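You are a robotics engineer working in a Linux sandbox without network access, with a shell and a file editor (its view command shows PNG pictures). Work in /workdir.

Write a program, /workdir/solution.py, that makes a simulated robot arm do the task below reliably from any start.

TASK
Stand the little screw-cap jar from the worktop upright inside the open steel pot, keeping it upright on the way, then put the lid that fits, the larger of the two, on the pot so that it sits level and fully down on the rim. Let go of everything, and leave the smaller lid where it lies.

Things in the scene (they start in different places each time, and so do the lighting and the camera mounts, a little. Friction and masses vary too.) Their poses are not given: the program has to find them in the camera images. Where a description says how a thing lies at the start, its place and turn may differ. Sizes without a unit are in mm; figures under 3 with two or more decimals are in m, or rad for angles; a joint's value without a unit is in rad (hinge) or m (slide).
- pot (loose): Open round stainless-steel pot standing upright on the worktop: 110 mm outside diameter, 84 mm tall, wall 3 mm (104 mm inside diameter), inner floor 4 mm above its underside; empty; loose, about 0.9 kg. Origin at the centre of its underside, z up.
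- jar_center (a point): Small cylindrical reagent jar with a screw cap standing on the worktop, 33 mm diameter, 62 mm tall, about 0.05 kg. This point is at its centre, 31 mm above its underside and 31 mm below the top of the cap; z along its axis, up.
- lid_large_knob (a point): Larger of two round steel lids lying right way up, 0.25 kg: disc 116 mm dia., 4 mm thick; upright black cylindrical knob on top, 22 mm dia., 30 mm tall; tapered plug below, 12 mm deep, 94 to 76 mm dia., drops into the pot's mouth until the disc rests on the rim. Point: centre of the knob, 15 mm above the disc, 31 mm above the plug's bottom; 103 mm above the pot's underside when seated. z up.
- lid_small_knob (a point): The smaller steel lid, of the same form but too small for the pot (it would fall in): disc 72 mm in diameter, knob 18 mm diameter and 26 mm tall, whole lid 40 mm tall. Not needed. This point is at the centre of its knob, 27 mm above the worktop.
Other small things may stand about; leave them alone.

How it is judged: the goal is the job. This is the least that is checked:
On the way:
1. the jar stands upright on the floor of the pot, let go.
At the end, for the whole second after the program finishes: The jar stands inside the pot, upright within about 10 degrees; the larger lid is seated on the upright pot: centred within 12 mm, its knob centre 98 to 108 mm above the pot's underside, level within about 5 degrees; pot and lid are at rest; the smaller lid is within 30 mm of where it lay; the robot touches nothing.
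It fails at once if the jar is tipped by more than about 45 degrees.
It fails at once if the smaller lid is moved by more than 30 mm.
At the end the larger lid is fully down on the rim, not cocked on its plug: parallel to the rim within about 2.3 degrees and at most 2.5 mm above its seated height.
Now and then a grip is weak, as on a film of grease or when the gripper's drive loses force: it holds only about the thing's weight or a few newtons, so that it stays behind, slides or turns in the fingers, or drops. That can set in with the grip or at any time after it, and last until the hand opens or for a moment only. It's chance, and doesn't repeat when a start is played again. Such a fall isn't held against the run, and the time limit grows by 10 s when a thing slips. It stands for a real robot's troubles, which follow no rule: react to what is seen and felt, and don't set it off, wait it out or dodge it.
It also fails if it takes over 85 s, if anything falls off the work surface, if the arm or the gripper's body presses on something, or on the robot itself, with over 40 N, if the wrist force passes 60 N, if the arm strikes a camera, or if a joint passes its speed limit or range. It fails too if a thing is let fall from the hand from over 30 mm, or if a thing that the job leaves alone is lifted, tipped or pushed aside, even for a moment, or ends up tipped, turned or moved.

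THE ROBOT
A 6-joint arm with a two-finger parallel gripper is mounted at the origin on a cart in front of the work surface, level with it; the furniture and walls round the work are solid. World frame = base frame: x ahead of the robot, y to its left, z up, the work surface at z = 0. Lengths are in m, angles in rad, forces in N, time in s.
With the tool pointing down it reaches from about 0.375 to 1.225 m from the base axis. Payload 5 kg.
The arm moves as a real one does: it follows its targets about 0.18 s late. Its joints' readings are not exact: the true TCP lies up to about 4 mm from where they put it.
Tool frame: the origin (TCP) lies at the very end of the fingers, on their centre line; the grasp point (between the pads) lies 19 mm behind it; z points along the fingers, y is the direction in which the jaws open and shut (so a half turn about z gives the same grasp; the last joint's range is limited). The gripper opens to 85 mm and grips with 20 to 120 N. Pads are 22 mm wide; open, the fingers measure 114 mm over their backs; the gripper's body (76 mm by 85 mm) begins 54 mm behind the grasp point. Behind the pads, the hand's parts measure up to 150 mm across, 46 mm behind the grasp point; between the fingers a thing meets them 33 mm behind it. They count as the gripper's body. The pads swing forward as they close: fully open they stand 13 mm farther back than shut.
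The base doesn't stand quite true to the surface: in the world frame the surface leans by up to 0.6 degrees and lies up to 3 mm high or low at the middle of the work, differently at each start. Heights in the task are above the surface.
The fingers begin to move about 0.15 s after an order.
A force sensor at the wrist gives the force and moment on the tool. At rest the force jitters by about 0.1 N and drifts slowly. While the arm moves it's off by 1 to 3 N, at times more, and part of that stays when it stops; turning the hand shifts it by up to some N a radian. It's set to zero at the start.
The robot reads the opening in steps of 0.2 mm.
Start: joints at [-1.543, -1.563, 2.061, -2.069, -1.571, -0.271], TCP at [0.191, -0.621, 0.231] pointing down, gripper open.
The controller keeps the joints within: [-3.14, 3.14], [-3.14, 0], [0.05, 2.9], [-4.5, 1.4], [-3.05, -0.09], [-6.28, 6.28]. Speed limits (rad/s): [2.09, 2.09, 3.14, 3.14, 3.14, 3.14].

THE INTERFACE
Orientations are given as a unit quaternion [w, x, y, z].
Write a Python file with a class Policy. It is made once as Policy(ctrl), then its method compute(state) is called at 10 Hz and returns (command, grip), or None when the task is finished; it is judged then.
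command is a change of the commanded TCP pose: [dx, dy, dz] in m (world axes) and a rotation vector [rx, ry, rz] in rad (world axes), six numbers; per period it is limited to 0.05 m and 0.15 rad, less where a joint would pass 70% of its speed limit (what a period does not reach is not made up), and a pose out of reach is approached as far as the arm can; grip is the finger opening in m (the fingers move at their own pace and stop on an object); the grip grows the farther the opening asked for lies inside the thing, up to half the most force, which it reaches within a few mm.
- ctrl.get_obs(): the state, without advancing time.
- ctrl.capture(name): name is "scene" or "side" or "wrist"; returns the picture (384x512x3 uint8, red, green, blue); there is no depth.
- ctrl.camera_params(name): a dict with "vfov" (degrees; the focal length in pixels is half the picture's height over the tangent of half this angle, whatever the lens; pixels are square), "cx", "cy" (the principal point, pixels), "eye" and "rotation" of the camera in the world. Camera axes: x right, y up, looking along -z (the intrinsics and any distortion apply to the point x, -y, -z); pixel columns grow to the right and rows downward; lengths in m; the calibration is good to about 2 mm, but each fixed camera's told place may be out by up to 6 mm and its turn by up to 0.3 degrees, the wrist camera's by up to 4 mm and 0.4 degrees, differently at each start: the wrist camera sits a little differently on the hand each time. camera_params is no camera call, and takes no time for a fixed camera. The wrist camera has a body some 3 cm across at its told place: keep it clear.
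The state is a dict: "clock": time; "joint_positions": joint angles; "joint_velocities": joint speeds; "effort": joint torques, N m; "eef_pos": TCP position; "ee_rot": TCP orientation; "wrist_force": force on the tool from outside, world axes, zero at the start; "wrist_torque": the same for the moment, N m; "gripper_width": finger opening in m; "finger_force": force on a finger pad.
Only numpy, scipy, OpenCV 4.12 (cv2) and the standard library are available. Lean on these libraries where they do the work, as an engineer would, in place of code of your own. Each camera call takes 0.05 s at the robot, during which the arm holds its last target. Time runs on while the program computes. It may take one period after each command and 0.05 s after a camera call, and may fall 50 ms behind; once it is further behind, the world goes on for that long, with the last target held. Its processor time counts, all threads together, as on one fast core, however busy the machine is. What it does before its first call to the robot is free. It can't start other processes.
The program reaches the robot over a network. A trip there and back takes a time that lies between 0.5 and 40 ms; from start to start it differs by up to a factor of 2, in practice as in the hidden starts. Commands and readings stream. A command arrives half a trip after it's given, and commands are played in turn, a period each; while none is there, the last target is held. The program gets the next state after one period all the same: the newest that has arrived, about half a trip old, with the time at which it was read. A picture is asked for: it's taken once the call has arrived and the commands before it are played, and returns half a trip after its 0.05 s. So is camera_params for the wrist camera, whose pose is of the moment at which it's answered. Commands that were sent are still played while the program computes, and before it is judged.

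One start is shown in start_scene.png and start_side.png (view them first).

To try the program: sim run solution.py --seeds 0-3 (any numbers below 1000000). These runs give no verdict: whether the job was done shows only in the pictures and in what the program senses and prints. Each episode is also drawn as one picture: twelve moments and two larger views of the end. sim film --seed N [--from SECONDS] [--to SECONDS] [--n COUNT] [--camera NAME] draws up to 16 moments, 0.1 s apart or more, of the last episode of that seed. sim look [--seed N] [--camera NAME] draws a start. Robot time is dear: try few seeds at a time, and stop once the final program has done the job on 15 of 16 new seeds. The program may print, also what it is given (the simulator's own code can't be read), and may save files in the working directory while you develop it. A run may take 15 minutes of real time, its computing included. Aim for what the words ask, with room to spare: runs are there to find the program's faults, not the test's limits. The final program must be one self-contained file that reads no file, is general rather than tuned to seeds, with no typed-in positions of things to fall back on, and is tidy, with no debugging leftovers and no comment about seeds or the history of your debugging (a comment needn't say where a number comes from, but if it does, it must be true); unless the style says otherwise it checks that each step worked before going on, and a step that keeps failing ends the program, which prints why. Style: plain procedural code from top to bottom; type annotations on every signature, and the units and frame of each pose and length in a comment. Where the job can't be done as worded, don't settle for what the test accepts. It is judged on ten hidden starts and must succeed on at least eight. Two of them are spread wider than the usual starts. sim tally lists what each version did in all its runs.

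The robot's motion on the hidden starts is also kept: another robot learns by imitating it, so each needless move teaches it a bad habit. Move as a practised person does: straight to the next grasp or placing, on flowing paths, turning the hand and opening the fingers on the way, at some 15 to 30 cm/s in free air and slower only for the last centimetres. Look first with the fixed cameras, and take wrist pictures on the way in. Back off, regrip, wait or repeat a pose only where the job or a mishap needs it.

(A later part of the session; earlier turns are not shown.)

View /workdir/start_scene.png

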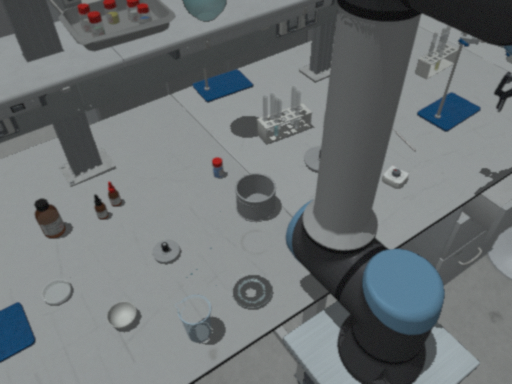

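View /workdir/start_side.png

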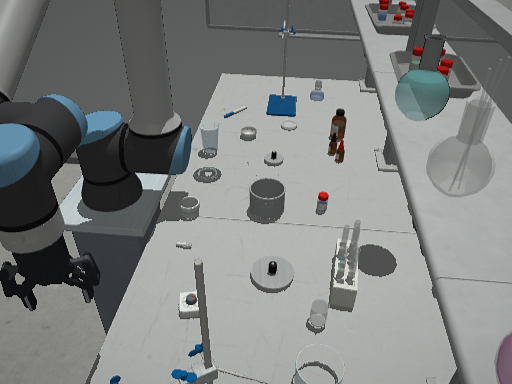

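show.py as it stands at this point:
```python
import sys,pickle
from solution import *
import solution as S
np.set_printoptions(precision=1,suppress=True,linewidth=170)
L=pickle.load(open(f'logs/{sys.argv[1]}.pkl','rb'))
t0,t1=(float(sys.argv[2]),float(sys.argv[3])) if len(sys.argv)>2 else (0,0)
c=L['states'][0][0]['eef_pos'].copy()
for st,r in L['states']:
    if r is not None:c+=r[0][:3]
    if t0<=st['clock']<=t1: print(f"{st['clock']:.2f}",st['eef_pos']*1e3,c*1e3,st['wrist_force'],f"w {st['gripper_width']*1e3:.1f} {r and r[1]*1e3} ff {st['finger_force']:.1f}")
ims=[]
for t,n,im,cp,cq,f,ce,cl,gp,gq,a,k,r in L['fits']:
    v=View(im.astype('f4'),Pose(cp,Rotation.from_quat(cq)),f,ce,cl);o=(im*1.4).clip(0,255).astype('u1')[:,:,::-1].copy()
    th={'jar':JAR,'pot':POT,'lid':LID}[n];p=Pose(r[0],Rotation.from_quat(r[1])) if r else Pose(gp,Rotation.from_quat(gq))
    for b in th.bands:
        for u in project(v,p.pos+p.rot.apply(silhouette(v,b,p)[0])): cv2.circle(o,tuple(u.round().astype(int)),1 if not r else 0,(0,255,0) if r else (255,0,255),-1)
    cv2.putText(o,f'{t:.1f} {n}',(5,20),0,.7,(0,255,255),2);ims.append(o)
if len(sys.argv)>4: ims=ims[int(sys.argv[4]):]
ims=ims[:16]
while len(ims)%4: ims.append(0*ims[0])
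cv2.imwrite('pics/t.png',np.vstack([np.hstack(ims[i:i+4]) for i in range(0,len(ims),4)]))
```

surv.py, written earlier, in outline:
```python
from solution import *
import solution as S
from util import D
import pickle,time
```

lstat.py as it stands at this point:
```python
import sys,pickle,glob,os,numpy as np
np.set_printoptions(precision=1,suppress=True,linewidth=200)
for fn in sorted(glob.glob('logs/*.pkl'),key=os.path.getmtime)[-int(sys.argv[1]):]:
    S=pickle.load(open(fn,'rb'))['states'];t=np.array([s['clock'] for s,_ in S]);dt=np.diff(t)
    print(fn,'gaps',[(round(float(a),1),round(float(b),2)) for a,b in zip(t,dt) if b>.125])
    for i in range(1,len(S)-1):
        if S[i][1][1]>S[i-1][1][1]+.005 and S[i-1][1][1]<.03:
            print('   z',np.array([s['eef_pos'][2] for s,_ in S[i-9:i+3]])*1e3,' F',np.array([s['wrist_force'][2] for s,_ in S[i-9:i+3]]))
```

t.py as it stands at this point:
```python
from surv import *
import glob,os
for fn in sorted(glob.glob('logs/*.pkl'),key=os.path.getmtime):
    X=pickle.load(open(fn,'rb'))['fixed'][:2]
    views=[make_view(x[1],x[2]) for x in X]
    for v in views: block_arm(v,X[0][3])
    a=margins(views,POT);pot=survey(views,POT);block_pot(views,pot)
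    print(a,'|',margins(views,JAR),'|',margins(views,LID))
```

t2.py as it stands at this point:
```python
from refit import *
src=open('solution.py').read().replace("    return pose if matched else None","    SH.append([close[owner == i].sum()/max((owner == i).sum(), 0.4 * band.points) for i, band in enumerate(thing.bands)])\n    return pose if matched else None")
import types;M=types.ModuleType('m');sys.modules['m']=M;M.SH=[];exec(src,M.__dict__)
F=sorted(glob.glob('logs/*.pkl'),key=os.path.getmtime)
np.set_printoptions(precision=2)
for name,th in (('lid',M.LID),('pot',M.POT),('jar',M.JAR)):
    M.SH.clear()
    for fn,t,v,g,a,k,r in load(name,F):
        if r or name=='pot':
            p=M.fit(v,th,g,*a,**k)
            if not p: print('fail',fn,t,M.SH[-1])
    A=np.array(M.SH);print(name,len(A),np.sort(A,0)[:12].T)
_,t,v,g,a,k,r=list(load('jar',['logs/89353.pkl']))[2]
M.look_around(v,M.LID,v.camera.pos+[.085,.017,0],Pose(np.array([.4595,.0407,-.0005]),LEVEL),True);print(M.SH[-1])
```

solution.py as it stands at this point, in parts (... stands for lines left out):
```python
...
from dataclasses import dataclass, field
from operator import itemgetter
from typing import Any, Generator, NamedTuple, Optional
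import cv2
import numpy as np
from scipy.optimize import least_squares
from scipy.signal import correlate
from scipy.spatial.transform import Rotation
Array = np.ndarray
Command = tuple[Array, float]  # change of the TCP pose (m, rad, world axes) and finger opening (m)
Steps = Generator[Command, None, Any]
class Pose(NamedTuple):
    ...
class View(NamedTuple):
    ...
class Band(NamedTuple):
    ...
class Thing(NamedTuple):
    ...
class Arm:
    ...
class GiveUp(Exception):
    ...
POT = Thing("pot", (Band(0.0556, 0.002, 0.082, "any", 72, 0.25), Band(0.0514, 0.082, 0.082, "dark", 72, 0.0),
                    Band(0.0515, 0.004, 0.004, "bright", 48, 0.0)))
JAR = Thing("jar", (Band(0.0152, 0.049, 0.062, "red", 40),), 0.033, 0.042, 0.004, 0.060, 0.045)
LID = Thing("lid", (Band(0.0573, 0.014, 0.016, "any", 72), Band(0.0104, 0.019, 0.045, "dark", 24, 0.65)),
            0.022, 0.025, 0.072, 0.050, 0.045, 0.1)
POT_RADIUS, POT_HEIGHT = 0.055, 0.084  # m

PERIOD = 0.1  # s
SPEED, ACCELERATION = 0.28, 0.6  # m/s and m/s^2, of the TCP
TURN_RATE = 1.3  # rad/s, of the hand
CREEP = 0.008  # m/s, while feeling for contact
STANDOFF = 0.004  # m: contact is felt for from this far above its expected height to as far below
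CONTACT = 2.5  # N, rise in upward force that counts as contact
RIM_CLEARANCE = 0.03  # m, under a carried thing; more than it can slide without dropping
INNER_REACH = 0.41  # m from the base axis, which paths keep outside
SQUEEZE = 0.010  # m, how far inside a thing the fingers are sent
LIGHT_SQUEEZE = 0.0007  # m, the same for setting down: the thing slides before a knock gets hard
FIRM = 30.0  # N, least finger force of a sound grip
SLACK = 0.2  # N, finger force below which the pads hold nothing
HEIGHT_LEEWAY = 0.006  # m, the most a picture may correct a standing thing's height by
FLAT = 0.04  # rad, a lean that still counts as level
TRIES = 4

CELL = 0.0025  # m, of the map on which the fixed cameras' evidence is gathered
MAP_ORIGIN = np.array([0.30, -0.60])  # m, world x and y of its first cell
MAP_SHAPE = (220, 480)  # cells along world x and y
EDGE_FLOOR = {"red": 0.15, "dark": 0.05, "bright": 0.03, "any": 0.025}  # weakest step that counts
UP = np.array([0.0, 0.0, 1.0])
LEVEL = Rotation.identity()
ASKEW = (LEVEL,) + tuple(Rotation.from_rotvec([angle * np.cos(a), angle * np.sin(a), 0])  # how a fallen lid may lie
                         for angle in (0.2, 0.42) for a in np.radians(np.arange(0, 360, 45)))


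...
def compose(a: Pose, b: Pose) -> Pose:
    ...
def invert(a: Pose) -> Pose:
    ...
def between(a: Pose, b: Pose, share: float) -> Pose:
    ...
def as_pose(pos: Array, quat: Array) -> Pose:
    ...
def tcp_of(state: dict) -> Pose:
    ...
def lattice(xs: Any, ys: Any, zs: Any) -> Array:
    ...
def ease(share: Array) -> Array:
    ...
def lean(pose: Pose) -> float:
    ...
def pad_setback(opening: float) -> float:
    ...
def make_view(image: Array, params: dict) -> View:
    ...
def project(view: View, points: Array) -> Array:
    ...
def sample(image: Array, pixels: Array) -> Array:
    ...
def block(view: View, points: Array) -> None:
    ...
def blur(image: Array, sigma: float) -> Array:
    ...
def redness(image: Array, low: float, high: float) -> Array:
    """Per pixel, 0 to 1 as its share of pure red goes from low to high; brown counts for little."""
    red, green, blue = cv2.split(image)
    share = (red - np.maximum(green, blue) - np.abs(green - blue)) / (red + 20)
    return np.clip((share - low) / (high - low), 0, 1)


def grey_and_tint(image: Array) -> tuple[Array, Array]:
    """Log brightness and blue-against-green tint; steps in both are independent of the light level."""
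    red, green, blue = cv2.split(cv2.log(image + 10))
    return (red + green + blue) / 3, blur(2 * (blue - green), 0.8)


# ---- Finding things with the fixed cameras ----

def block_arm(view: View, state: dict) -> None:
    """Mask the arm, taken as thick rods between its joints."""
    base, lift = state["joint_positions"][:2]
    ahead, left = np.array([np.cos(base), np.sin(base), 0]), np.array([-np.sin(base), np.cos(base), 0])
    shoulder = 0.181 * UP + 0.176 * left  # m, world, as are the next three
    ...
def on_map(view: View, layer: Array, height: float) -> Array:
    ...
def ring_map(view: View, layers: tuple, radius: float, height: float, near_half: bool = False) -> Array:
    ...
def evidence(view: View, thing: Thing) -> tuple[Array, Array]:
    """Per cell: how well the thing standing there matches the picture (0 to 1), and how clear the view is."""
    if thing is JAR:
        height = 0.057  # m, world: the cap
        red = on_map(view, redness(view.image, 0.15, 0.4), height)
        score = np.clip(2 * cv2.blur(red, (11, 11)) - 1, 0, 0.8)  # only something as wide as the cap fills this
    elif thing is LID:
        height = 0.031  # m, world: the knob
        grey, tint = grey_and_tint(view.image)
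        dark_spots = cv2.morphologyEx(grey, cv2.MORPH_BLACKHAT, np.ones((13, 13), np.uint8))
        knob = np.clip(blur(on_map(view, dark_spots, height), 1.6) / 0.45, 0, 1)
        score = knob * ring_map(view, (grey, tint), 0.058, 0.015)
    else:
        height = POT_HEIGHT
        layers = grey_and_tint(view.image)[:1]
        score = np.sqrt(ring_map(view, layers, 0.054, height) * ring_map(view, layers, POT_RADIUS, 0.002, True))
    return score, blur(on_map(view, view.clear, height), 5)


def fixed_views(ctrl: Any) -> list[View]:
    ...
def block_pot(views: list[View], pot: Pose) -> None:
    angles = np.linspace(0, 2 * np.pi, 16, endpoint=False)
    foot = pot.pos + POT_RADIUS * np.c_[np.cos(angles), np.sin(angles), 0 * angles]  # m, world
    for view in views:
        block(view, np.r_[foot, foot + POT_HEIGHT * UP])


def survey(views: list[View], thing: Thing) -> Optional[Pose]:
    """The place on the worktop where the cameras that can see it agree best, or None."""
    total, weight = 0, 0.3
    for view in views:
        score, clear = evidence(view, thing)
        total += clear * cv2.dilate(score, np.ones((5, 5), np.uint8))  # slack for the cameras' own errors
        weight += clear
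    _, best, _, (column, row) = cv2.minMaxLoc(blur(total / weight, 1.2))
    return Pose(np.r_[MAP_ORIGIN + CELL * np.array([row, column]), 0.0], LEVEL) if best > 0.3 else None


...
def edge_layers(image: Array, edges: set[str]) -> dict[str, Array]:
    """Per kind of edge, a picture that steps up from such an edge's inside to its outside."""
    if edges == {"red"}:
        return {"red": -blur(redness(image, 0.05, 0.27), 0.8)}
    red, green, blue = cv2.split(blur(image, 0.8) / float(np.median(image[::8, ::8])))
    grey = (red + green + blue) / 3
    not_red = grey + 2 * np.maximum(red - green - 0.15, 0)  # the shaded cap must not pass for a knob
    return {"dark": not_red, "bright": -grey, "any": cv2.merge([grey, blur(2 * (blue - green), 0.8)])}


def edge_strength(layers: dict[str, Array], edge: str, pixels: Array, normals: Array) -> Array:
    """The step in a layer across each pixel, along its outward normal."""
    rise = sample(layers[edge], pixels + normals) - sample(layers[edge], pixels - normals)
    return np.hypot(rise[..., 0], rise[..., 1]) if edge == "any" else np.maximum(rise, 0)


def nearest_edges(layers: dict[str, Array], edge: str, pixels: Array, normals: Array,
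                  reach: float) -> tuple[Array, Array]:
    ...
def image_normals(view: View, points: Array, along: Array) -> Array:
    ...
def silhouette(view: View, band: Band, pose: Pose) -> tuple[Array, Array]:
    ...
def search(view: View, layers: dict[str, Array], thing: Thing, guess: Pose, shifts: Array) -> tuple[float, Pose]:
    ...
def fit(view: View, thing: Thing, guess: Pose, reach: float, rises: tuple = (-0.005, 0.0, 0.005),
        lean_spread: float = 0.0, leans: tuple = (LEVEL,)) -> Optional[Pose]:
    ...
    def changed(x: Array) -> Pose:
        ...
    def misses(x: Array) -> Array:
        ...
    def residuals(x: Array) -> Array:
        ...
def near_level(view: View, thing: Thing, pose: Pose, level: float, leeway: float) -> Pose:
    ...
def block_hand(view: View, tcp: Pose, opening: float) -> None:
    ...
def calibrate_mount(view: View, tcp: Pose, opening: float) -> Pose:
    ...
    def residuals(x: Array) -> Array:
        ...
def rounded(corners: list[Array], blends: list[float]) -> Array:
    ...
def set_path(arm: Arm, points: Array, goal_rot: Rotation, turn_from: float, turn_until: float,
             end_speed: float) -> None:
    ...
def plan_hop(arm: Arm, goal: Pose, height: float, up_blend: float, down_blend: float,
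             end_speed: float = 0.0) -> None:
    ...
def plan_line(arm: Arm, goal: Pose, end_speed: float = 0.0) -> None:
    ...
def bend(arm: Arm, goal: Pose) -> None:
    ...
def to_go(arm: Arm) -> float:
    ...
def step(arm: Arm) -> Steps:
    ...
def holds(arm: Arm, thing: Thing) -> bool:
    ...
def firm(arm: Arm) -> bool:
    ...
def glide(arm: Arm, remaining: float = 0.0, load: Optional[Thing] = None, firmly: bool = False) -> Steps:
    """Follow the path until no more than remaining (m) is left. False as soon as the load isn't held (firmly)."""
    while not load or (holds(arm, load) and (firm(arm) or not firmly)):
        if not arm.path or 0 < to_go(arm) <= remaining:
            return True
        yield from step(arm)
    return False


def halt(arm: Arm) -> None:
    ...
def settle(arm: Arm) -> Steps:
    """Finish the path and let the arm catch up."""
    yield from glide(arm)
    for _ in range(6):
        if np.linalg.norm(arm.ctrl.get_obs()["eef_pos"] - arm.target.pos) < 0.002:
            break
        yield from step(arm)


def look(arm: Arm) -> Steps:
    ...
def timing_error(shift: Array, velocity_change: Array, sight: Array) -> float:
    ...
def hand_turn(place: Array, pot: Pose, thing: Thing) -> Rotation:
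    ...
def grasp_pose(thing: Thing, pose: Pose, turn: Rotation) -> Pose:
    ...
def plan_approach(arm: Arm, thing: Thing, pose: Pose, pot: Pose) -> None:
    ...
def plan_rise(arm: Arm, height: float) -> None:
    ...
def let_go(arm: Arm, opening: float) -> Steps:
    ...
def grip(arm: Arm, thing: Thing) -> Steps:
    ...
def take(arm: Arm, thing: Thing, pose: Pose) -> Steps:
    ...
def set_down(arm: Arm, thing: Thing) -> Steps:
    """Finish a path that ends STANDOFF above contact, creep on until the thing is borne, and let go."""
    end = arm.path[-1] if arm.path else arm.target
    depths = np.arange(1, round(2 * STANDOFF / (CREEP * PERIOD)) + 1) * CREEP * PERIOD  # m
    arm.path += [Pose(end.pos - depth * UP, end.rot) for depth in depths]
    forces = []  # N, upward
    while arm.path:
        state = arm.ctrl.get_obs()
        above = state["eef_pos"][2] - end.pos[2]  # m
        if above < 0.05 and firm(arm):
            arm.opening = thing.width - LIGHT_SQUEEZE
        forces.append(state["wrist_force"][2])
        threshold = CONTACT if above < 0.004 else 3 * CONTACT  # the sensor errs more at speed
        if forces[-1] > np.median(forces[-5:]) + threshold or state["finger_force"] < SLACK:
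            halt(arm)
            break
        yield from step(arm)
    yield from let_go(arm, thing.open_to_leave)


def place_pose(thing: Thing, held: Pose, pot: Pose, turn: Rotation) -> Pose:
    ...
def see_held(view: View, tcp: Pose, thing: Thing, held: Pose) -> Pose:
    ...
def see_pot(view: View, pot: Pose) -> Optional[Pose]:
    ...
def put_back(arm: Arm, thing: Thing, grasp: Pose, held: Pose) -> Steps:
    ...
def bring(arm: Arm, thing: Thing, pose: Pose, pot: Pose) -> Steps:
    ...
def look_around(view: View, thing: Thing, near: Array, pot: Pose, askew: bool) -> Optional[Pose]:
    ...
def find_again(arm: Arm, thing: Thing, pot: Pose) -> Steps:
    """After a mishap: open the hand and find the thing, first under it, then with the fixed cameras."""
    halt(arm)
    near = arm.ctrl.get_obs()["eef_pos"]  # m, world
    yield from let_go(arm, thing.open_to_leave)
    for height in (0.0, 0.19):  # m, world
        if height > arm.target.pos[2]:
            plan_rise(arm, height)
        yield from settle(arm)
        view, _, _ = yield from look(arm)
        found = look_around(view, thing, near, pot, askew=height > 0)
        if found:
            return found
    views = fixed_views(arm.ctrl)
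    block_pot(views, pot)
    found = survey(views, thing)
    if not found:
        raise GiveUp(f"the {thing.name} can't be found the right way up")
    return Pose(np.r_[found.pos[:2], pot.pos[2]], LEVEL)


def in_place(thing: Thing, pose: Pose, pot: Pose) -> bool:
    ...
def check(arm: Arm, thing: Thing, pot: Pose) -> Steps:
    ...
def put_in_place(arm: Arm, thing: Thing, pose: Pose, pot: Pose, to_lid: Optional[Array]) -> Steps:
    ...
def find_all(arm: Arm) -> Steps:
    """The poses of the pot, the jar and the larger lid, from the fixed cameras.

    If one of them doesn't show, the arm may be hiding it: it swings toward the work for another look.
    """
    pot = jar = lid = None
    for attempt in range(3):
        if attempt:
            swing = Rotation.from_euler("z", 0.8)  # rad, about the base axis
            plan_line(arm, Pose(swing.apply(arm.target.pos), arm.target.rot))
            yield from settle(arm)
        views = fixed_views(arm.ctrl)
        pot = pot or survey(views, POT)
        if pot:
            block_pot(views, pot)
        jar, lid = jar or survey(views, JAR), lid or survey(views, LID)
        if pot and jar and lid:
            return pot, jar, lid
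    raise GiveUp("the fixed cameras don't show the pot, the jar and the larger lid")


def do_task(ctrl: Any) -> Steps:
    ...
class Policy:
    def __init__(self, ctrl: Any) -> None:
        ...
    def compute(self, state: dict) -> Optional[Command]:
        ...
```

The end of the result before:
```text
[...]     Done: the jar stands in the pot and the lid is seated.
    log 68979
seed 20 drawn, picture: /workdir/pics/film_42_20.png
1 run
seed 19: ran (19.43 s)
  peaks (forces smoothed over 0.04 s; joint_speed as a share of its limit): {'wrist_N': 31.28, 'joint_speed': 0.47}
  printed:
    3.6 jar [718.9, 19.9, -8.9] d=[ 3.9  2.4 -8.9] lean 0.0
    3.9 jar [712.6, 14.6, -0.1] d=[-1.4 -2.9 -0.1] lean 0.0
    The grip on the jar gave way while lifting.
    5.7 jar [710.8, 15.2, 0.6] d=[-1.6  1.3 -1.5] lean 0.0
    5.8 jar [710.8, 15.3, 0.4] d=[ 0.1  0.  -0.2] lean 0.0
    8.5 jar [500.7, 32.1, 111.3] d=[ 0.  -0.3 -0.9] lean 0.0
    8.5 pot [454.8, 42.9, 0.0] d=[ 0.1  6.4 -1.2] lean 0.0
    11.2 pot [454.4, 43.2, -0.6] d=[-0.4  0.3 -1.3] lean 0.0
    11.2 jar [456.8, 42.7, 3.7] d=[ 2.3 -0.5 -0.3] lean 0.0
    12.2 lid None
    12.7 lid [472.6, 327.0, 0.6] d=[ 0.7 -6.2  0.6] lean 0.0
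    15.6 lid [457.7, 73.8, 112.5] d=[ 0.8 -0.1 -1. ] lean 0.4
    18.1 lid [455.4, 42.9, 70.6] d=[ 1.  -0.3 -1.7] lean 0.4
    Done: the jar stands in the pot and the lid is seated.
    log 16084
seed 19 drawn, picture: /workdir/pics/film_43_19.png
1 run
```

```bash
cd /workdir; python3 show.py 16084 0 30 | grep -B3 -A1 -E ' [0-9]{2}\.[0-9]\] w'; cat > t.py <<'E'
from surv import *
ims=[]
for k,p in ((6529,(.422,.307)),(23397,(.562,.123)),(7645,(.593,-.282))):
    X=pickle.load(open(f'logs/{k}.pkl','rb'))['fixed'][:2];col=[]
    for x in X:
        v=make_view(x[1],x[2]);g,t=grey_and_tint(v.image);r,c=int((p[0]-.3)/CELL),int((p[1]+.6)/CELL)
        kn=blur(on_map(v,cv2.morphologyEx(g,cv2.MORPH_BLACKHAT,np.ones((13,13),'u1')),.031),1.6)/.45
        print(k,kn[r-2:r+3,c-2:c+3].max(),ring_map(v,(g,t),.058,.015)[r-2:r+3,c-2:c+3].max())
        u=project(v,np.r_[p,.02]).astype(int);col.append(cv2.resize(x[1][u[1]-35:u[1]+35,u[0]-35:u[0]+35,::-1],None,fx=5,fy=5,interpolation=cv2.INTER_CUBIC))
    ims.append(np.vstack(col))
cv2.imwrite('pics/t2.png',np.hstack(ims))
E
python3 t.py
```

View /workdir/pics/t2.png

View /workdir/pics/film_42_20.png

```text
9.92 [454.7  43.2  46.9] [454.8  43.2  44.7] [ 0.2 -0.  -0.5] w 32.4 32.300000000000004 ff 14.4
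10.02 [454.8  43.2  46.1] [454.8  43.2  43.9] [ 0.1  0.1 -0.7] w 32.4 32.300000000000004 ff 14.4
10.12 [454.8  43.2  45.3] [454.8  43.2  43.1] [ 0.1  0.2 -0.4] w 32.4 32.300000000000004 ff 14.4
10.22 [455.2  43.1  44.9] [454.8  43.2  43.1] [-3.   0.6 16.5] w 32.4 45.0 ff 15.7
10.32 [456.   42.9  44.7] [454.8  43.2  43.1] [-5.4  1.1 29.4] w 32.4 45.0 ff 16.6
10.42 [455.7  43.   44.1] [454.8  43.2  46.1] [ 0.  -0.  -0.4] w 37.1 45.0 ff 0.0
--
16.67 [453.4  43.4  97.4] [453.7  43.3  95.4] [-0.1  0.1 -2.8] w 21.3 21.3 ff 13.4
16.77 [453.5  43.4  96.7] [453.7  43.3  94.6] [-0.1  0.1 -2.9] w 21.3 21.3 ff 13.4
16.87 [453.5  43.4  95.9] [453.7  43.3  93.8] [-0.5 -0.2 -1.5] w 21.3 21.3 ff 13.6
16.97 [454.1  43.2  95.6] [453.7  43.3  93.8] [-4.3  1.  15.4] w 21.3 45.0 ff 14.9
17.07 [454.7  43.   95.4] [453.7  43.3  93.8] [-6.3  1.6 26.6] w 21.3 45.0 ff 15.8
17.17 [454.5  43.1  94.8] [453.7  43.3  96.6] [ 0.1  0.1 -0.2] w 26.2 45.0 ff 0.0
6529 3.5864894 0.5095909
6529 5.5427637 0.38996416
23397 3.6314144 0.71358895
23397 5.150736 0.39479044
7645 3.1951125 0.43694824
7645 4.89078 0.6645931
```

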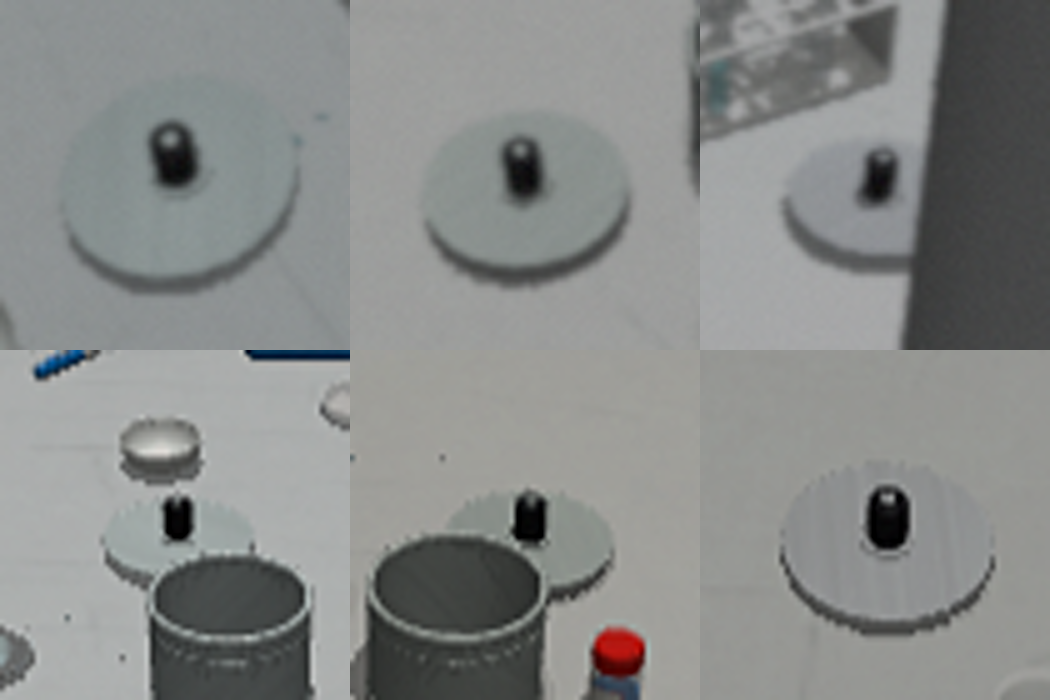

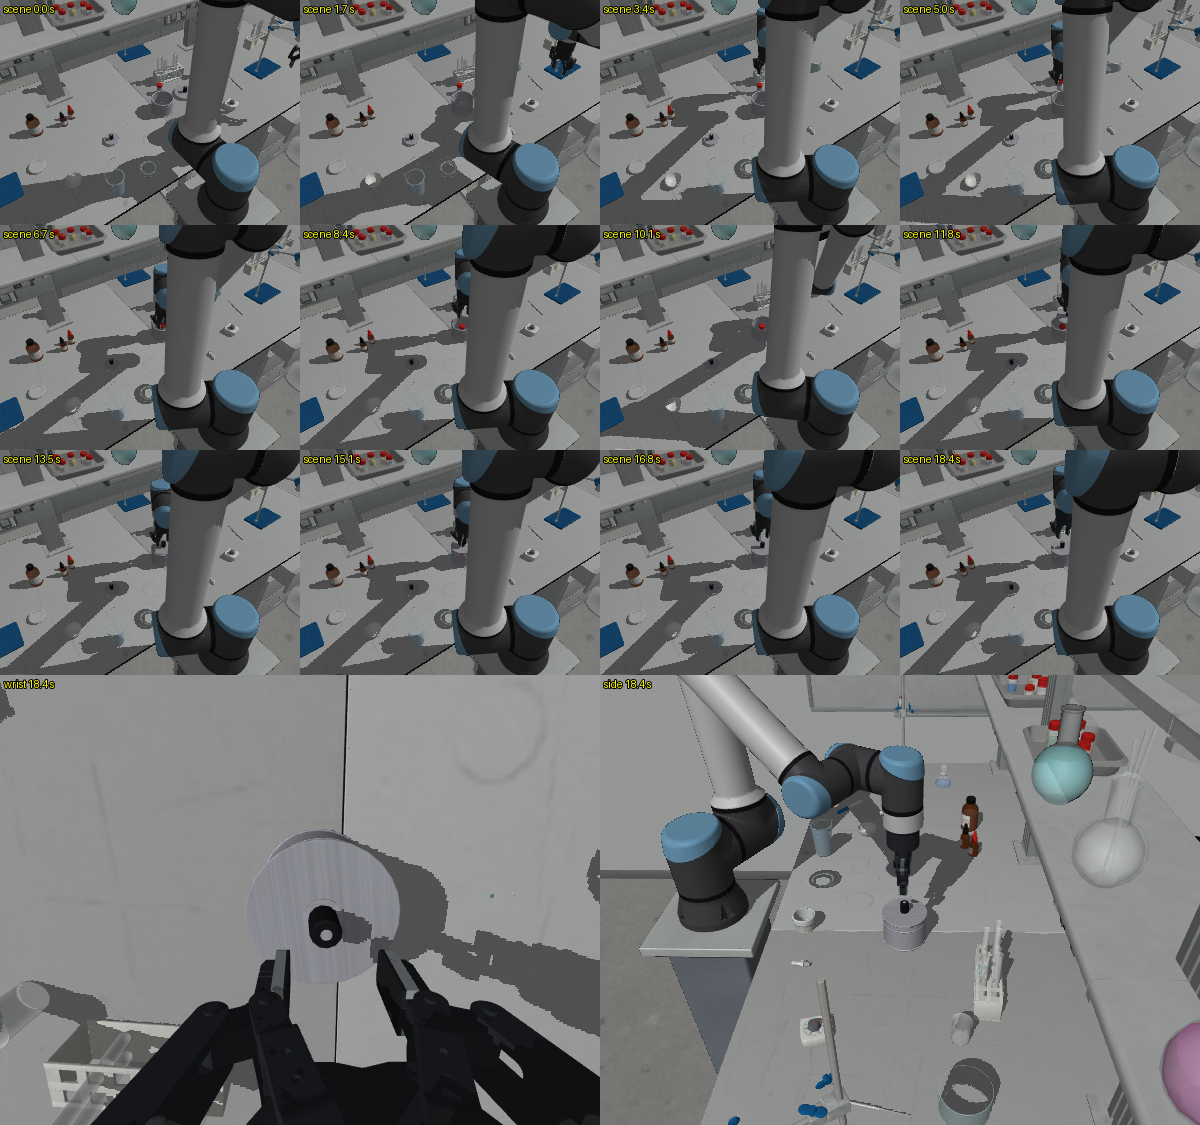

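```bash
cd /workdir; python3 - <<'E'
s=open('solution.py').read()
def rep(a,b):
    global s
    assert s.count(a)==1,a
    s=s.replace(a,b)
a=s.index('def grey_and_tint');b=s.index('# ---- Finding things')
s=s[:a]+'''def grey_and_tints(image: Array) -> tuple[Array, Array, Array]:
    """Brightness and two tints: steel can be as bright as the worktop and differ in tint alone."""
    red, green, blue = cv2.split(image)
    return (red + green + blue) / 3, blur(1.6 * (blue - green), 0.9), blur(1.6 * (red - green), 0.9)


'''+s[b:]
rep('''        grey, tint = grey_and_tint(view.image)
        dark_spots = cv2.morphologyEx(grey,''','''        layers = grey_and_tints(cv2.log(view.image + 10))
        dark_spots = cv2.morphologyEx(layers[0],''')
rep("ring_map(view, (grey, tint), 0.058","ring_map(view, layers, 0.058")
rep("grey_and_tint(view.image)[:1]","grey_and_tints(cv2.log(view.image + 10))[:1]")
rep("blur(on_map(view, view.clear, height), 5)","blur(on_map(view, view.clear, height), thing.bands[0].radius / CELL / 2) ** 2")
a=s.index('    red, green, blue = cv2.split(blur(image, 0.8)');b=s.index('def edge_strength')
s=s[:a]+'''    grey, blue_tint, red_tint = grey_and_tints(blur(image, 0.8) / float(np.median(image[::8, ::8])))
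    not_red = grey + np.maximum(1.3 * red_tint - 0.3, 0)  # the shaded cap must not pass for a knob
    return {"dark": not_red, "bright": -grey, "any": cv2.merge([grey, blue_tint, red_tint])}


'''+s[b:]
rep("np.hypot(rise[..., 0], rise[..., 1]) if",'np.sqrt(np.einsum("...k,...k", rise, rise)) if')
rep("round(2 * STANDOFF / (CREEP * PERIOD))","round(CREEP_DEPTH / (CREEP * PERIOD))")
rep("STANDOFF = 0.004  # m: contact is felt for from this far above its expected height to as far below","STANDOFF = 0.003  # m above the expected contact, where the creeping begins\nCREEP_DEPTH = 0.009  # m, the most it goes on for")
rep('''            halt(arm)
            break
        yield from step(arm)
''','''            break
        yield from step(arm)
    halt(arm)
''')
rep("def survey(views: list[View], thing: Thing) ->","def survey(views: list[View], thing: Thing, least: float) ->")
rep('agree best, or None."""','agree best; None if it scores under least."""')
rep("if best > 0.3 else None","if best > least else None")
rep('''    for attempt in range(3):
        if attempt:''','''    for attempt, least in enumerate((SURE, SURE, LIKELY)):
        if attempt:''')
rep("survey(views, POT)","survey(views, POT, least)");rep("survey(views, JAR), lid or survey(views, LID)","survey(views, JAR, least), lid or survey(views, LID, least)")
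rep("found = survey(views, thing)","found = survey(views, thing, SURE)")
rep("EDGE_FLOOR =","SURE, LIKELY = 0.3, 0.2  # scores on that map\nEDGE_FLOOR =")
open('solution.py','w').write(s)
E
sed -i 's/survey(views,POT)/survey(views,POT,.3)/' surv.py
cat > t.py <<'E'
from surv import *
import glob,os
for fn in sorted(glob.glob('logs/*.pkl'),key=os.path.getmtime):
    X=pickle.load(open(fn,'rb'))['fixed'][:2]
    views=[make_view(x[1],x[2]) for x in X]
    for v in views: block_arm(v,X[0][3])
    a=margins(views,POT);pot=survey(views,POT,.3);block_pot(views,pot)
    print(a[:27],'|',margins(views,JAR)[:27],'|',margins(views,LID))
E
python3 t.py; python3 t2.py; python3 mkdev.py; sim run dev.py --seeds 21-26; python3 lstat.py 6 | grep -v gaps | awk 'NR%2==0'
```

```text
pot 0.512 +0.060 0.71/0.29@ | jar 0.652 +0.172 0.68/0.25@ | lid 0.422 +0.293 0.69/0.16@0.42,+0.26 0.83*1.0 0.76*1.0
pot 0.550 +0.073 0.66/0.20@ | jar 0.600 +0.345 0.70/0.15@ | lid 0.502 -0.105 0.63/0.20@0.35,-0.43 0.70*1.0 0.76*1.0
pot 0.458 -0.045 0.68/0.19@ | jar 0.508 -0.362 0.62/0.21@ | lid 0.562 +0.052 0.70/0.24@0.36,-0.42 0.84*1.0 0.82*1.0
pot 0.557 -0.080 0.79/0.21@ | jar 0.575 +0.155 0.69/0.25@ | lid 0.570 -0.287 0.65/0.19@0.62,+0.10 0.49*0.2 0.89*1.0
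pot 0.440 -0.068 0.74/0.18@ | jar 0.695 -0.030 0.69/0.15@ | lid 0.537 +0.260 0.72/0.15@0.58,-0.23 0.85*1.0 0.81*1.0
pot 0.465 +0.068 0.61/0.19@ | jar 0.560 -0.052 0.68/0.27@ | lid 0.597 -0.202 0.52/0.20@0.60,-0.24 0.73*1.0 0.51*1.0
pot 0.460 +0.040 0.80/0.19@ | jar 0.583 -0.385 0.62/0.06@ | lid 0.677 -0.002 0.70/0.25@0.35,-0.41 0.78*1.0 0.84*1.0
pot 0.453 -0.007 0.77/0.19@ | jar 0.573 +0.098 0.70/0.26@ | lid 0.562 -0.395 0.63/0.17@0.36,-0.40 0.00*0.0 0.82*1.0
pot 0.480 +0.038 0.72/0.18@ | jar 0.620 -0.117 0.69/0.14@ | lid 0.605 -0.225 0.64/0.14@0.38,+0.42 0.73*1.0 0.76*1.0
pot 0.492 -0.030 0.76/0.23@ | jar 0.595 -0.155 0.70/0.23@ | lid 0.647 +0.218 0.67/0.23@0.61,+0.03 0.79*1.0 0.76*1.0
pot 0.438 +0.015 0.75/0.17@ | jar 0.617 +0.165 0.69/0.17@ | lid 0.477 -0.265 0.62/0.13@0.35,-0.43 0.01*0.0 0.81*1.0
pot 0.422 +0.042 0.59/0.19@ | jar 0.485 +0.280 0.69/0.26@ | lid 0.600 +0.030 0.51/0.23@0.35,-0.42 0.45*1.0 0.73*1.0
pot 0.477 +0.118 0.79/0.20@ | jar 0.620 -0.120 0.69/0.19@ | lid 0.422 +0.305 0.46/0.19@0.76,-0.26 0.65*1.0 0.44*1.0
pot 0.522 +0.055 0.77/0.19@ | jar 0.578 -0.165 0.70/0.26@ | lid 0.545 +0.330 0.58/0.13@0.56,-0.14 0.72*1.0 0.63*1.0
pot 0.545 +0.025 0.69/0.19@ | jar 0.677 +0.030 0.68/0.21@ | lid 0.588 -0.147 0.68/0.13@0.66,+0.05 0.80*1.0 0.80*1.0
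pot 0.522 -0.030 0.73/0.25@ | jar 0.625 -0.045 0.69/0.20@ | lid 0.562 +0.123 0.52/0.18@0.73,-0.23 0.76*1.0 0.42*0.8
pot 0.545 -0.062 0.67/0.17@ | jar 0.515 +0.250 0.69/0.24@ | lid 0.610 +0.188 0.66/0.20@0.60,+0.15 0.76*1.0 0.80*1.0
pot 0.427 +0.055 0.76/0.17@ | jar 0.645 +0.295 0.69/0.21@ | lid 0.593 -0.282 0.48/0.16@0.62,+0.07 0.44*0.2 0.64*1.0
pot 0.473 +0.040 0.74/0.18@ | jar 0.643 +0.160 0.69/0.22@ | lid 0.637 +0.047 0.66/0.19@0.35,-0.43 0.75*1.0 0.81*1.0
pot 0.547 -0.107 0.54/0.22@ | jar 0.665 -0.182 0.70/0.29@ | lid 0.578 -0.287 0.43/0.19@0.65,-0.15 0.38*0.1 0.56*1.0
pot 0.458 +0.040 0.75/0.18@ | jar 0.715 +0.018 0.69/0.26@ | lid 0.475 +0.330 0.66/0.18@0.35,-0.42 0.80*1.0 0.74*1.0
lid 0 []
pot 0 []
jar 0 []
seed 21: ran (15.97 s, 0.41 s of it while the program computed)
  peaks (forces smoothed over 0.04 s; joint_speed as a share of its limit): {'wrist_N': 17.17, 'joint_speed': 0.52}
  printed:
    2.8 jar [554.6, -369.8, 3.5] d=[-2.9  7.7  3.5] lean 0.0
    3.2 jar [556.3, -369.6, 3.7] d=[-0.3 -0.8  3.7] lean 0.0
    6.1 jar [472.8, -117.6, 114.8] d=[ 0.2 -0.4 -1.2] lean 0.0
    6.1 pot [447.4, -59.2, 2.3] d=[-4.2 -2.3 -0.4] lean 0.0
    8.5 pot [448.2, -58.9, 3.2] d=[0.8 0.3 0.7] lean 0.0
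    8.5 jar [448.4, -59.3, 8.2] d=[ 0.1 -0.4  1.3] lean 0.0
    9.4 lid [671.2, 8.8, -5.3] d=[ 2.9  2.7 -8.2] lean 0.0
    9.9 lid [667.1, 6.9, -2.2] d=[ 0.5 -0.7 -5.1] lean 0.0
    12.5 lid [476.6, -51.1, 112.6] d=[ 1.1 -0.  -1.5] lean 0.7
    14.7 lid [448.2, -58.9, 72.0] d=[-0.  -0.  -1.1] lean 0.6
    Done: the jar stands in the pot and the lid is seated.
    log 48188
seed 22: ran (23.82 s, 0.55 s of it while the program computed)
  peaks (forces smoothed over 0.04 s; joint_speed as a share of its limit): {'wrist_N': 15.16, 'joint_speed': 0.45}
  printed:
    4.5 jar [414.0, 321.1, -2.0] d=[ 1.5 -3.9 -2. ] lean 0.0
    4.9 jar [415.4, 321.1, -3.1] d=[ 2.1  0.6 -3.1] lean 0.0
    The grip on the jar gave way while lifting.
    6.4 jar [415.4, 320.8, 21.0] d=[-0.2 -0.2 -1.3] lean 0.0
    8.6 jar [415.1, 320.9, -4.0] d=[-0.3 -0.1 -1.1] lean 0.0
    8.7 jar [415.1, 320.9, -4.0] d=[0. 0. 0.] lean 0.0
    The grip on the jar gave way while lifting.
    9.9 jar [415.1, 320.6, 21.4] d=[-0.1 -0.3  0. ] lean 0.0
    11.5 jar [415.0, 320.7, -4.2] d=[-0.1 -0.2 -0.7] lean 0.0
    11.7 jar [414.8, 320.7, -3.9] d=[-0.1  0.   0.3] lean 0.0
    14.2 jar [495.4, 39.4, 109.5] d=[-0.2 -0.4  0. ] lean 0.0
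    14.2 pot [514.7, -16.7, -2.5] d=[1.8 7.3 1.2] lean 0.0
    16.6 pot [514.4, -18.5, -1.2] d=[-0.3 -1.8  1.9] lean 0.0
    16.6 jar [515.1, -17.1, 2.2] d=[0.7 1.4 0.3] lean 0.0
    17.3 lid [461.0, -179.2, -4.6] d=[-0.9 -0.7 -2.4] lean 0.0
    17.8 lid [459.9, -178.2, -3.1] d=[-0.5  0.6 -0.9] lean 0.0
    20.2 lid [505.4, -45.0, 110.3] d=[-0.4 -0.3  0.2] lean 0.6
    22.5 lid [515.4, -18.7, 68.2] d=[ 1.  -0.2 -1.5] lean 0.3
    Done: the jar stands in the pot and the lid is seated.
    log 58555
seed 23: ran (17.69 s, 0.42 s of it while the program computed)
  peaks (forces smoothed over 0.04 s; joint_speed as a share of its limit): {'wrist_N': 16.55, 'joint_speed': 0.45}
  printed:
    4.7 jar [547.7, 388.8, 2.2] d=[-2.3 -1.2  2.2] lean 0.0
    5.2 jar [548.4, 389.8, 0.9] d=[-0.3 -0.   0.9] lean 0.0
    8.5 jar [510.2, -11.1, 112.7] d=[-0.3 -0.3 -1.1] lean 0.0
    8.5 pot [504.4, -68.8, 2.8] d=[1.  6.3 2.2] lean 0.0
    10.8 pot [503.7, -70.3, 1.9] d=[-0.7 -1.5  0.2] lean 0.0
    10.8 jar [504.5, -69.2, 7.9] d=[0.8 1.1 2.1] lean 0.0
    11.3 lid [521.8, 71.5, -2.1] d=[ 0.7 -3.1 -3.9] lean 0.0
    11.8 lid [521.4, 71.8, -1.8] d=[ 1.   1.4 -3.6] lean 0.0
    14.2 lid [506.6, -44.4, 114.1] d=[-0.7 -0.1  2.2] lean 1.9
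    16.4 lid [505.4, -70.3, 71.0] d=[ 1.7 -0.  -0.9] lean 1.0
    Done: the jar stands in the pot and the lid is seated.
    log 77829
seed 24: ran (17.7 s, 0.45 s of it while the program computed)
  peaks (forces smoothed over 0.04 s; joint_speed as a share of its limit): {'wrist_N': 23.1, 'joint_speed': 0.54}
  printed:
    3.0 jar [598.8, -268.0, -1.0] d=[-6.2  2.  -1. ] lean 0.0
    3.4 jar [600.5, -267.3, -0.5] d=[ 2.2  1.  -0.5] lean 0.0
    6.1 jar [466.3, -72.3, 110.8] d=[-0.1 -0.2 -0.3] lean 0.0
    6.1 pot [432.3, -21.0, 0.8] d=[1.5 0.9 2.8] lean 0.0
    8.6 pot [433.0, -20.6, 0.9] d=[0.8 0.4 1.6] lean 0.0
    8.6 jar [433.1, -21.6, 4.7] d=[ 0.1 -1.   0.5] lean 0.0
    10.0 lid [582.9, 334.3, -0.7] d=[-2.6 -2.5 -0.9] lean 0.0
    10.5 lid [581.2, 332.7, 4.5] d=[-1.3 -1.4  4.3] lean 0.0
    13.8 lid [444.4, 1.9, 112.3] d=[ 1.4  0.1 -2.2] lean 0.5
    16.4 lid [433.9, -20.9, 70.0] d=[ 0.9 -0.2 -4.4] lean 1.0
    Done: the jar stands in the pot and the lid is seated.
    log 72211
seed 25: ran (17.19 s, 0.19 s of it while the program computed)
  peaks (forces smoothed over 0.04 s; joint_speed as a share of its limit): {'wrist_N': 21.94, 'joint_speed': 0.47}
  printed:
    3.7 jar [689.6, 72.8, -4.0] d=[-0.4  5.3 -4. ] lean 0.0
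    4.2 jar [688.5, 71.4, 1.5] d=[1.2 0.2 1.5] lean 0.0
    6.7 jar [519.1, -4.4, 110.9] d=[ 0.8 -0.3 -2.8] lean 0.0
    6.8 pot [462.1, -34.2, 1.2] d=[ 0.9 -6.   0.9] lean 0.0
    9.0 pot [464.4, -32.7, 2.4] d=[2.3 1.6 1.6] lean 0.0
    9.0 jar [462.6, -35.1, 7.5] d=[-1.8 -2.4  1.9] lean 0.0
    10.2 lid [441.2, -320.1, -2.0] d=[ -8.2 -10.   -3.6] lean 0.0
    10.6 lid [441.2, -317.8, -1.7] d=[ 1.   1.7 -3.3] lean 0.0
    13.4 lid [461.6, -61.8, 113.0] d=[-0.9 -0.1 -0.7] lean 1.3
    15.9 lid [466.0, -33.0, 68.8] d=[ 1.6 -0.4 -4.1] lean 0.6
    Done: the jar stands in the pot and the lid is seated.
    log 10815
seed 26: ran (17.11 s, 0.26 s of it while the program computed)
  peaks (forces smoothed over 0.04 s; joint_speed as a share of its limit): {'wrist_N': 24.47, 'joint_speed': 0.46}
  printed:
    4.4 jar [475.8, 326.6, -9.6] d=[ 0.8 -0.9 -9.6] lean 0.0
    4.8 jar [473.6, 323.5, -5.7] d=[ 1.7  0.2 -5.7] lean 0.0
    7.9 jar [475.6, -23.1, 108.2] d=[-1.  -0.3 -0.3] lean 0.0
    7.9 pot [480.0, -88.7, -5.9] d=[ 3.9  0.7 -1.2] lean 0.0
    10.1 pot [477.4, -88.2, -2.3] d=[-2.6  0.4  3. ] lean 0.0
    10.1 jar [482.3, -89.3, 1.4] d=[ 4.9 -1.   1.3] lean 0.0
    10.7 lid None
    11.2 lid [647.4, -98.5, -2.9] d=[-0.1  2.3  0.9] lean 0.0
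    13.7 lid [505.1, -90.6, 108.9] d=[ 0.1 -0.4 -0.7] lean 0.5
    15.8 lid [479.0, -88.5, 67.9] d=[ 1.6 -0.3 -0.7] lean 0.4
    Done: the jar stands in the pot and the lid is seated.
    log 19362
seed 21 drawn, picture: /workdir/pics/film_49_21.png
seed 22 drawn, picture: /workdir/pics/film_49_22.png
seed 23 drawn, picture: /workdir/pics/film_49_23.png
seed 24 drawn, picture: /workdir/pics/film_49_24.png
seed 25 drawn, picture: /workdir/pics/film_49_25.png
seed 26 drawn, picture: /workdir/pics/film_49_26.png
6 run
   z [117.8 130.2 136.8 139.3 140.2 140.5 140.6 140.5 139.2 132.1 125.7 118.2]  F [-2.1 -2.9 -2.3 -2.8 -2.5 -2.3 -3.4 -2.6 -2.3 -2.6 -2.8 -3.3]
   z [156.7 156.8 156.7 156.7 155.9 149.9 141.9 127.3 109.   92.   78.6  68.8]  F [-1.2 -1.1 -0.6 -0.2 -0.1  0.4  0.5 -0.1 -1.1 -0.9 -1.3 -1.2]
   z [124.3 116.7 110.  104.7 101.1  99.1  97.8  96.9  96.1  95.5  95.4  95.6]  F [-2.8 -3.3 -3.4 -3.  -2.6 -3.3 -2.6 -2.7 -2.7  8.4 15.   0. ]
   z [141.5 141.6 141.6 141.6 141.5 141.5 141.5 141.3 139.8 132.4 126.1 118.9]  F [-2.9 -2.6 -3.1 -2.2 -2.5 -2.3 -2.6 -2.1 -1.7 -2.  -1.8 -2.1]
   z [42.9 41.9 41.  40.1 39.3 38.6 37.8 37.  36.2 35.4 34.7 35.3]  F [-0.6 -0.1 -0.7 -0.3 -0.2  0.4  0.7  0.7  0.8  0.9  0.6  0.3]
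   z [152.4 152.3 152.4 152.3 151.6 145.8 137.9 123.3 105.   87.7  74.1  64. ]  F [-0.2 -0.3  0.3 -0.  -0.1  0.5  0.4  0.3 -0.7 -1.5 -1.1 -0.8]
   z [114.3 107.9 103.   99.6  97.7  96.6  95.7  94.8  94.   93.5  93.4  93.7]  F [-2.7 -3.3 -3.2 -3.4 -3.4 -3.3 -2.9 -3.  -2.9  9.2 15.5 -0. ]
   z [136.6 138.9 139.6 139.8 139.8 139.9 139.8 139.7 138.6 131.9 125.6 118.1]  F [-1.4 -1.5 -2.1 -2.2 -2.  -2.9 -1.7 -2.2 -1.4 -0.9 -1.9 -2.4]
   z [151.3 151.3 151.3 151.2 150.4 144.6 136.6 121.9 103.6  86.3  72.6  62.3]  F [-0.4 -0.3 -0.5 -0.6 -0.8 -0.2 -0.1  0.1 -0.8 -0.4 -0.7 -1.1]
   z [120.8 113.4 107.  102.1  99.   97.1  95.9  95.   94.2  93.9  93.8  94. ]  F [-3.  -3.1 -3.5 -3.6 -3.4 -3.6 -3.3 -3.1 -3.1 12.9 19.1 -0.3]
Traceback (most recent call last):
  File "/workdir/t2.py", line 14, in <module>
    M.look_around(v,M.LID,v.camera.pos+[.085,.017,0],Pose(np.array([.4595,.0407,-.0005]),LEVEL),True);print(M.SH[-1])
                                                                                                            ~~~~^^^^
IndexError: list index out of range
```

```bash
cd /workdir; python3 show.py 58555 5.5 12.2 | cut -c1-110 | awk 'NR<10 || (NR>14 && NR<52 && NR%2==0) || (NR>34&&NR<45)'; sed -i 's/"    return pose if matched else None"/"    return pose if matched and"/; s/n    return pose if matched else None"/n    return pose if matched and"/; s/if r or name==.pot.:/if r or (name!="jar" and len(a)==1):/; /^_,t,v/d; /^M.look/d' t2.py; python3 t2.py
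```

```text
5.58 [415.3 321.   39.8] [415.4 321.   39.1] [ 0.1  0.  -0.2] w 55.3 23.0 ff 0.0
5.67 [415.4 321.   39.3] [415.4 321.   39.1] [0.1 0.1 0.1] w 40.6 23.0 ff 0.0
5.78 [415.8 321.1  39.5] [415.4 321.   42.1] [-0.5 -0.   5.6] w 30.9 23.0 ff 59.2
5.88 [415.8 321.1  39.5] [415.4 321.   50.8] [0.6 0.4 2.4] w 30.9 23.0 ff 59.1
5.97 [415.3 321.   40.8] [415.4 321.   65.4] [-0.2  0.3 -1.1] w 30.9 23.0 ff 59.3
6.08 [415.2 320.9  45.9] [415.4 321.   65.4] [-0.5  0.2 -1.3] w 32.6 23.0 ff 7.6
6.17 [415.4 321.   55.4] [415.4 321.   65.4] [0.3 0.4 0.3] w 32.6 23.0 ff 5.8
6.28 [415.6 321.1  62. ] [415.4 321.   65.4] [-0.1  0.1  0.7] w 32.6 23.0 ff 5.8
6.38 [415.5 321.1  64.3] [415.4 321.   63.1] [-0.1  0.3 -0.4] w 32.6 23.0 ff 5.7
7.13 [415.3 321.   44.6] [415.4 321.   41.1] [-0.2  0.1 -0.3] w 32.6 23.0 ff 5.7
7.33 [415.4 321.   41.9] [415.4 321.   39.5] [-0.1  0.1 -0.1] w 32.6 23.0 ff 5.7
7.53 [415.4 321.   40.1] [415.4 321.   37.9] [-0.3  0.1 -0.3] w 32.6 23.0 ff 5.7
7.73 [415.4 321.   38.6] [415.4 321.   36.3] [-0.1  0.6  0.4] w 32.6 23.0 ff 5.8
7.93 [415.4 321.   37. ] [415.4 321.   34.7] [-0.2  0.3  0.7] w 32.6 23.0 ff 5.8
8.13 [415.4 321.   35.4] [415.4 321.   36.4] [-0.1  0.3  0.9] w 32.6 45.0 ff 5.8
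8.33 [415.4 321.   35.3] [415.4 321.   36.4] [0.1 0.3 0.3] w 37.5 45.0 ff 0.0
8.72 [415.4 321.   36.4] [415.1 320.9  38. ] [-0.2  0.2  0.1] w 45.1 60.0 ff 0.0
8.93 [415.2 320.9  37.4] [415.1 320.9  38. ] [-0.   0.2  0.2] w 59.9 23.0 ff 0.0
9.12 [415.1 320.9  38. ] [415.1 320.9  38. ] [0.1 0.2 0.2] w 40.6 23.0 ff 0.0
9.22 [415.5 321.   38.3] [415.1 320.9  41. ] [-0.1 -0.1  3.2] w 31.1 23.0 ff 59.3
9.32 [415.4 321.   38.4] [415.1 320.9  49.7] [0.4 0.3 0. ] w 31.1 23.0 ff 59.3
9.43 [415.  320.8  39.7] [415.1 320.9  64.3] [ 0.1 -0.  -0.9] w 31.1 23.0 ff 59.3
9.53 [414.9 320.8  44.8] [415.1 320.9  64.3] [ 0.1  0.2 -1.3] w 32.0 23.0 ff 28.3
9.62 [415.1 320.8  54.4] [415.1 320.9  64.3] [0.1 0.1 0.3] w 32.0 23.0 ff 26.7
9.72 [415.3 321.   61. ] [415.1 320.9  64.3] [-0.2 -0.   0.5] w 32.0 23.0 ff 26.7
9.82 [415.2 320.9  63.3] [415.1 320.9  62. ] [-0.2 -0.   0. ] w 32.0 23.0 ff 26.7
9.99 [415.1 320.9  64.1] [415.1 320.9  55.7] [ 0.2 -0.1 -0.3] w 32.0 23.0 ff 26.7
10.09 [415.1 320.9  63. ] [415.1 320.9  49.9] [0.5 0.3 0.1] w 32.0 23.0 ff 26.7
10.19 [415.2 320.9  59.4] [415.1 320.9  45.7] [0.2 0.4 0.1] w 32.0 23.0 ff 26.7
10.39 [415.1 320.9  49.4] [415.1 320.9  41. ] [ 0.1  0.2 -1. ] w 32.0 23.0 ff 26.7
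10.59 [415.  320.8  42.9] [415.1 320.9  39.4] [-0.   0.1 -0.5] w 32.0 23.0 ff 26.7
10.79 [415.  320.9  40.1] [415.1 320.9  37.8] [ 0.1  0.2 -0.1] w 32.0 23.0 ff 26.7
fail logs/16084.pkl 12.2417 [np.float64(0.8333333333333334), np.float64(0.5)]
fail logs/19362.pkl 10.7333 [np.float64(0.8166666666666667), np.float64(0.625)]
lid 123 [[0.5  0.61 0.72 0.72 0.73 0.73 0.77 0.78 0.78 0.78 0.78 0.78]
 [0.5  0.62 0.67 0.83 0.92 0.92 0.92 0.92 0.92 0.92 0.96 0.96]]
pot 54 [[0.51 0.54 0.55 0.57 0.61 0.62 0.62 0.67 0.68 0.72 0.74 0.75]
 [0.18 0.19 0.2  0.36 0.38 0.45 0.49 0.5  0.5  0.53 0.54 0.55]
 [0.27 0.32 0.36 0.37 0.38 0.4  0.4  0.43 0.45 0.45 0.46 0.46]]
jar 121 [[0.79 0.89 0.9  0.95 0.97 0.97 1.   1.   1.   1.   1.   1.  ]]
```

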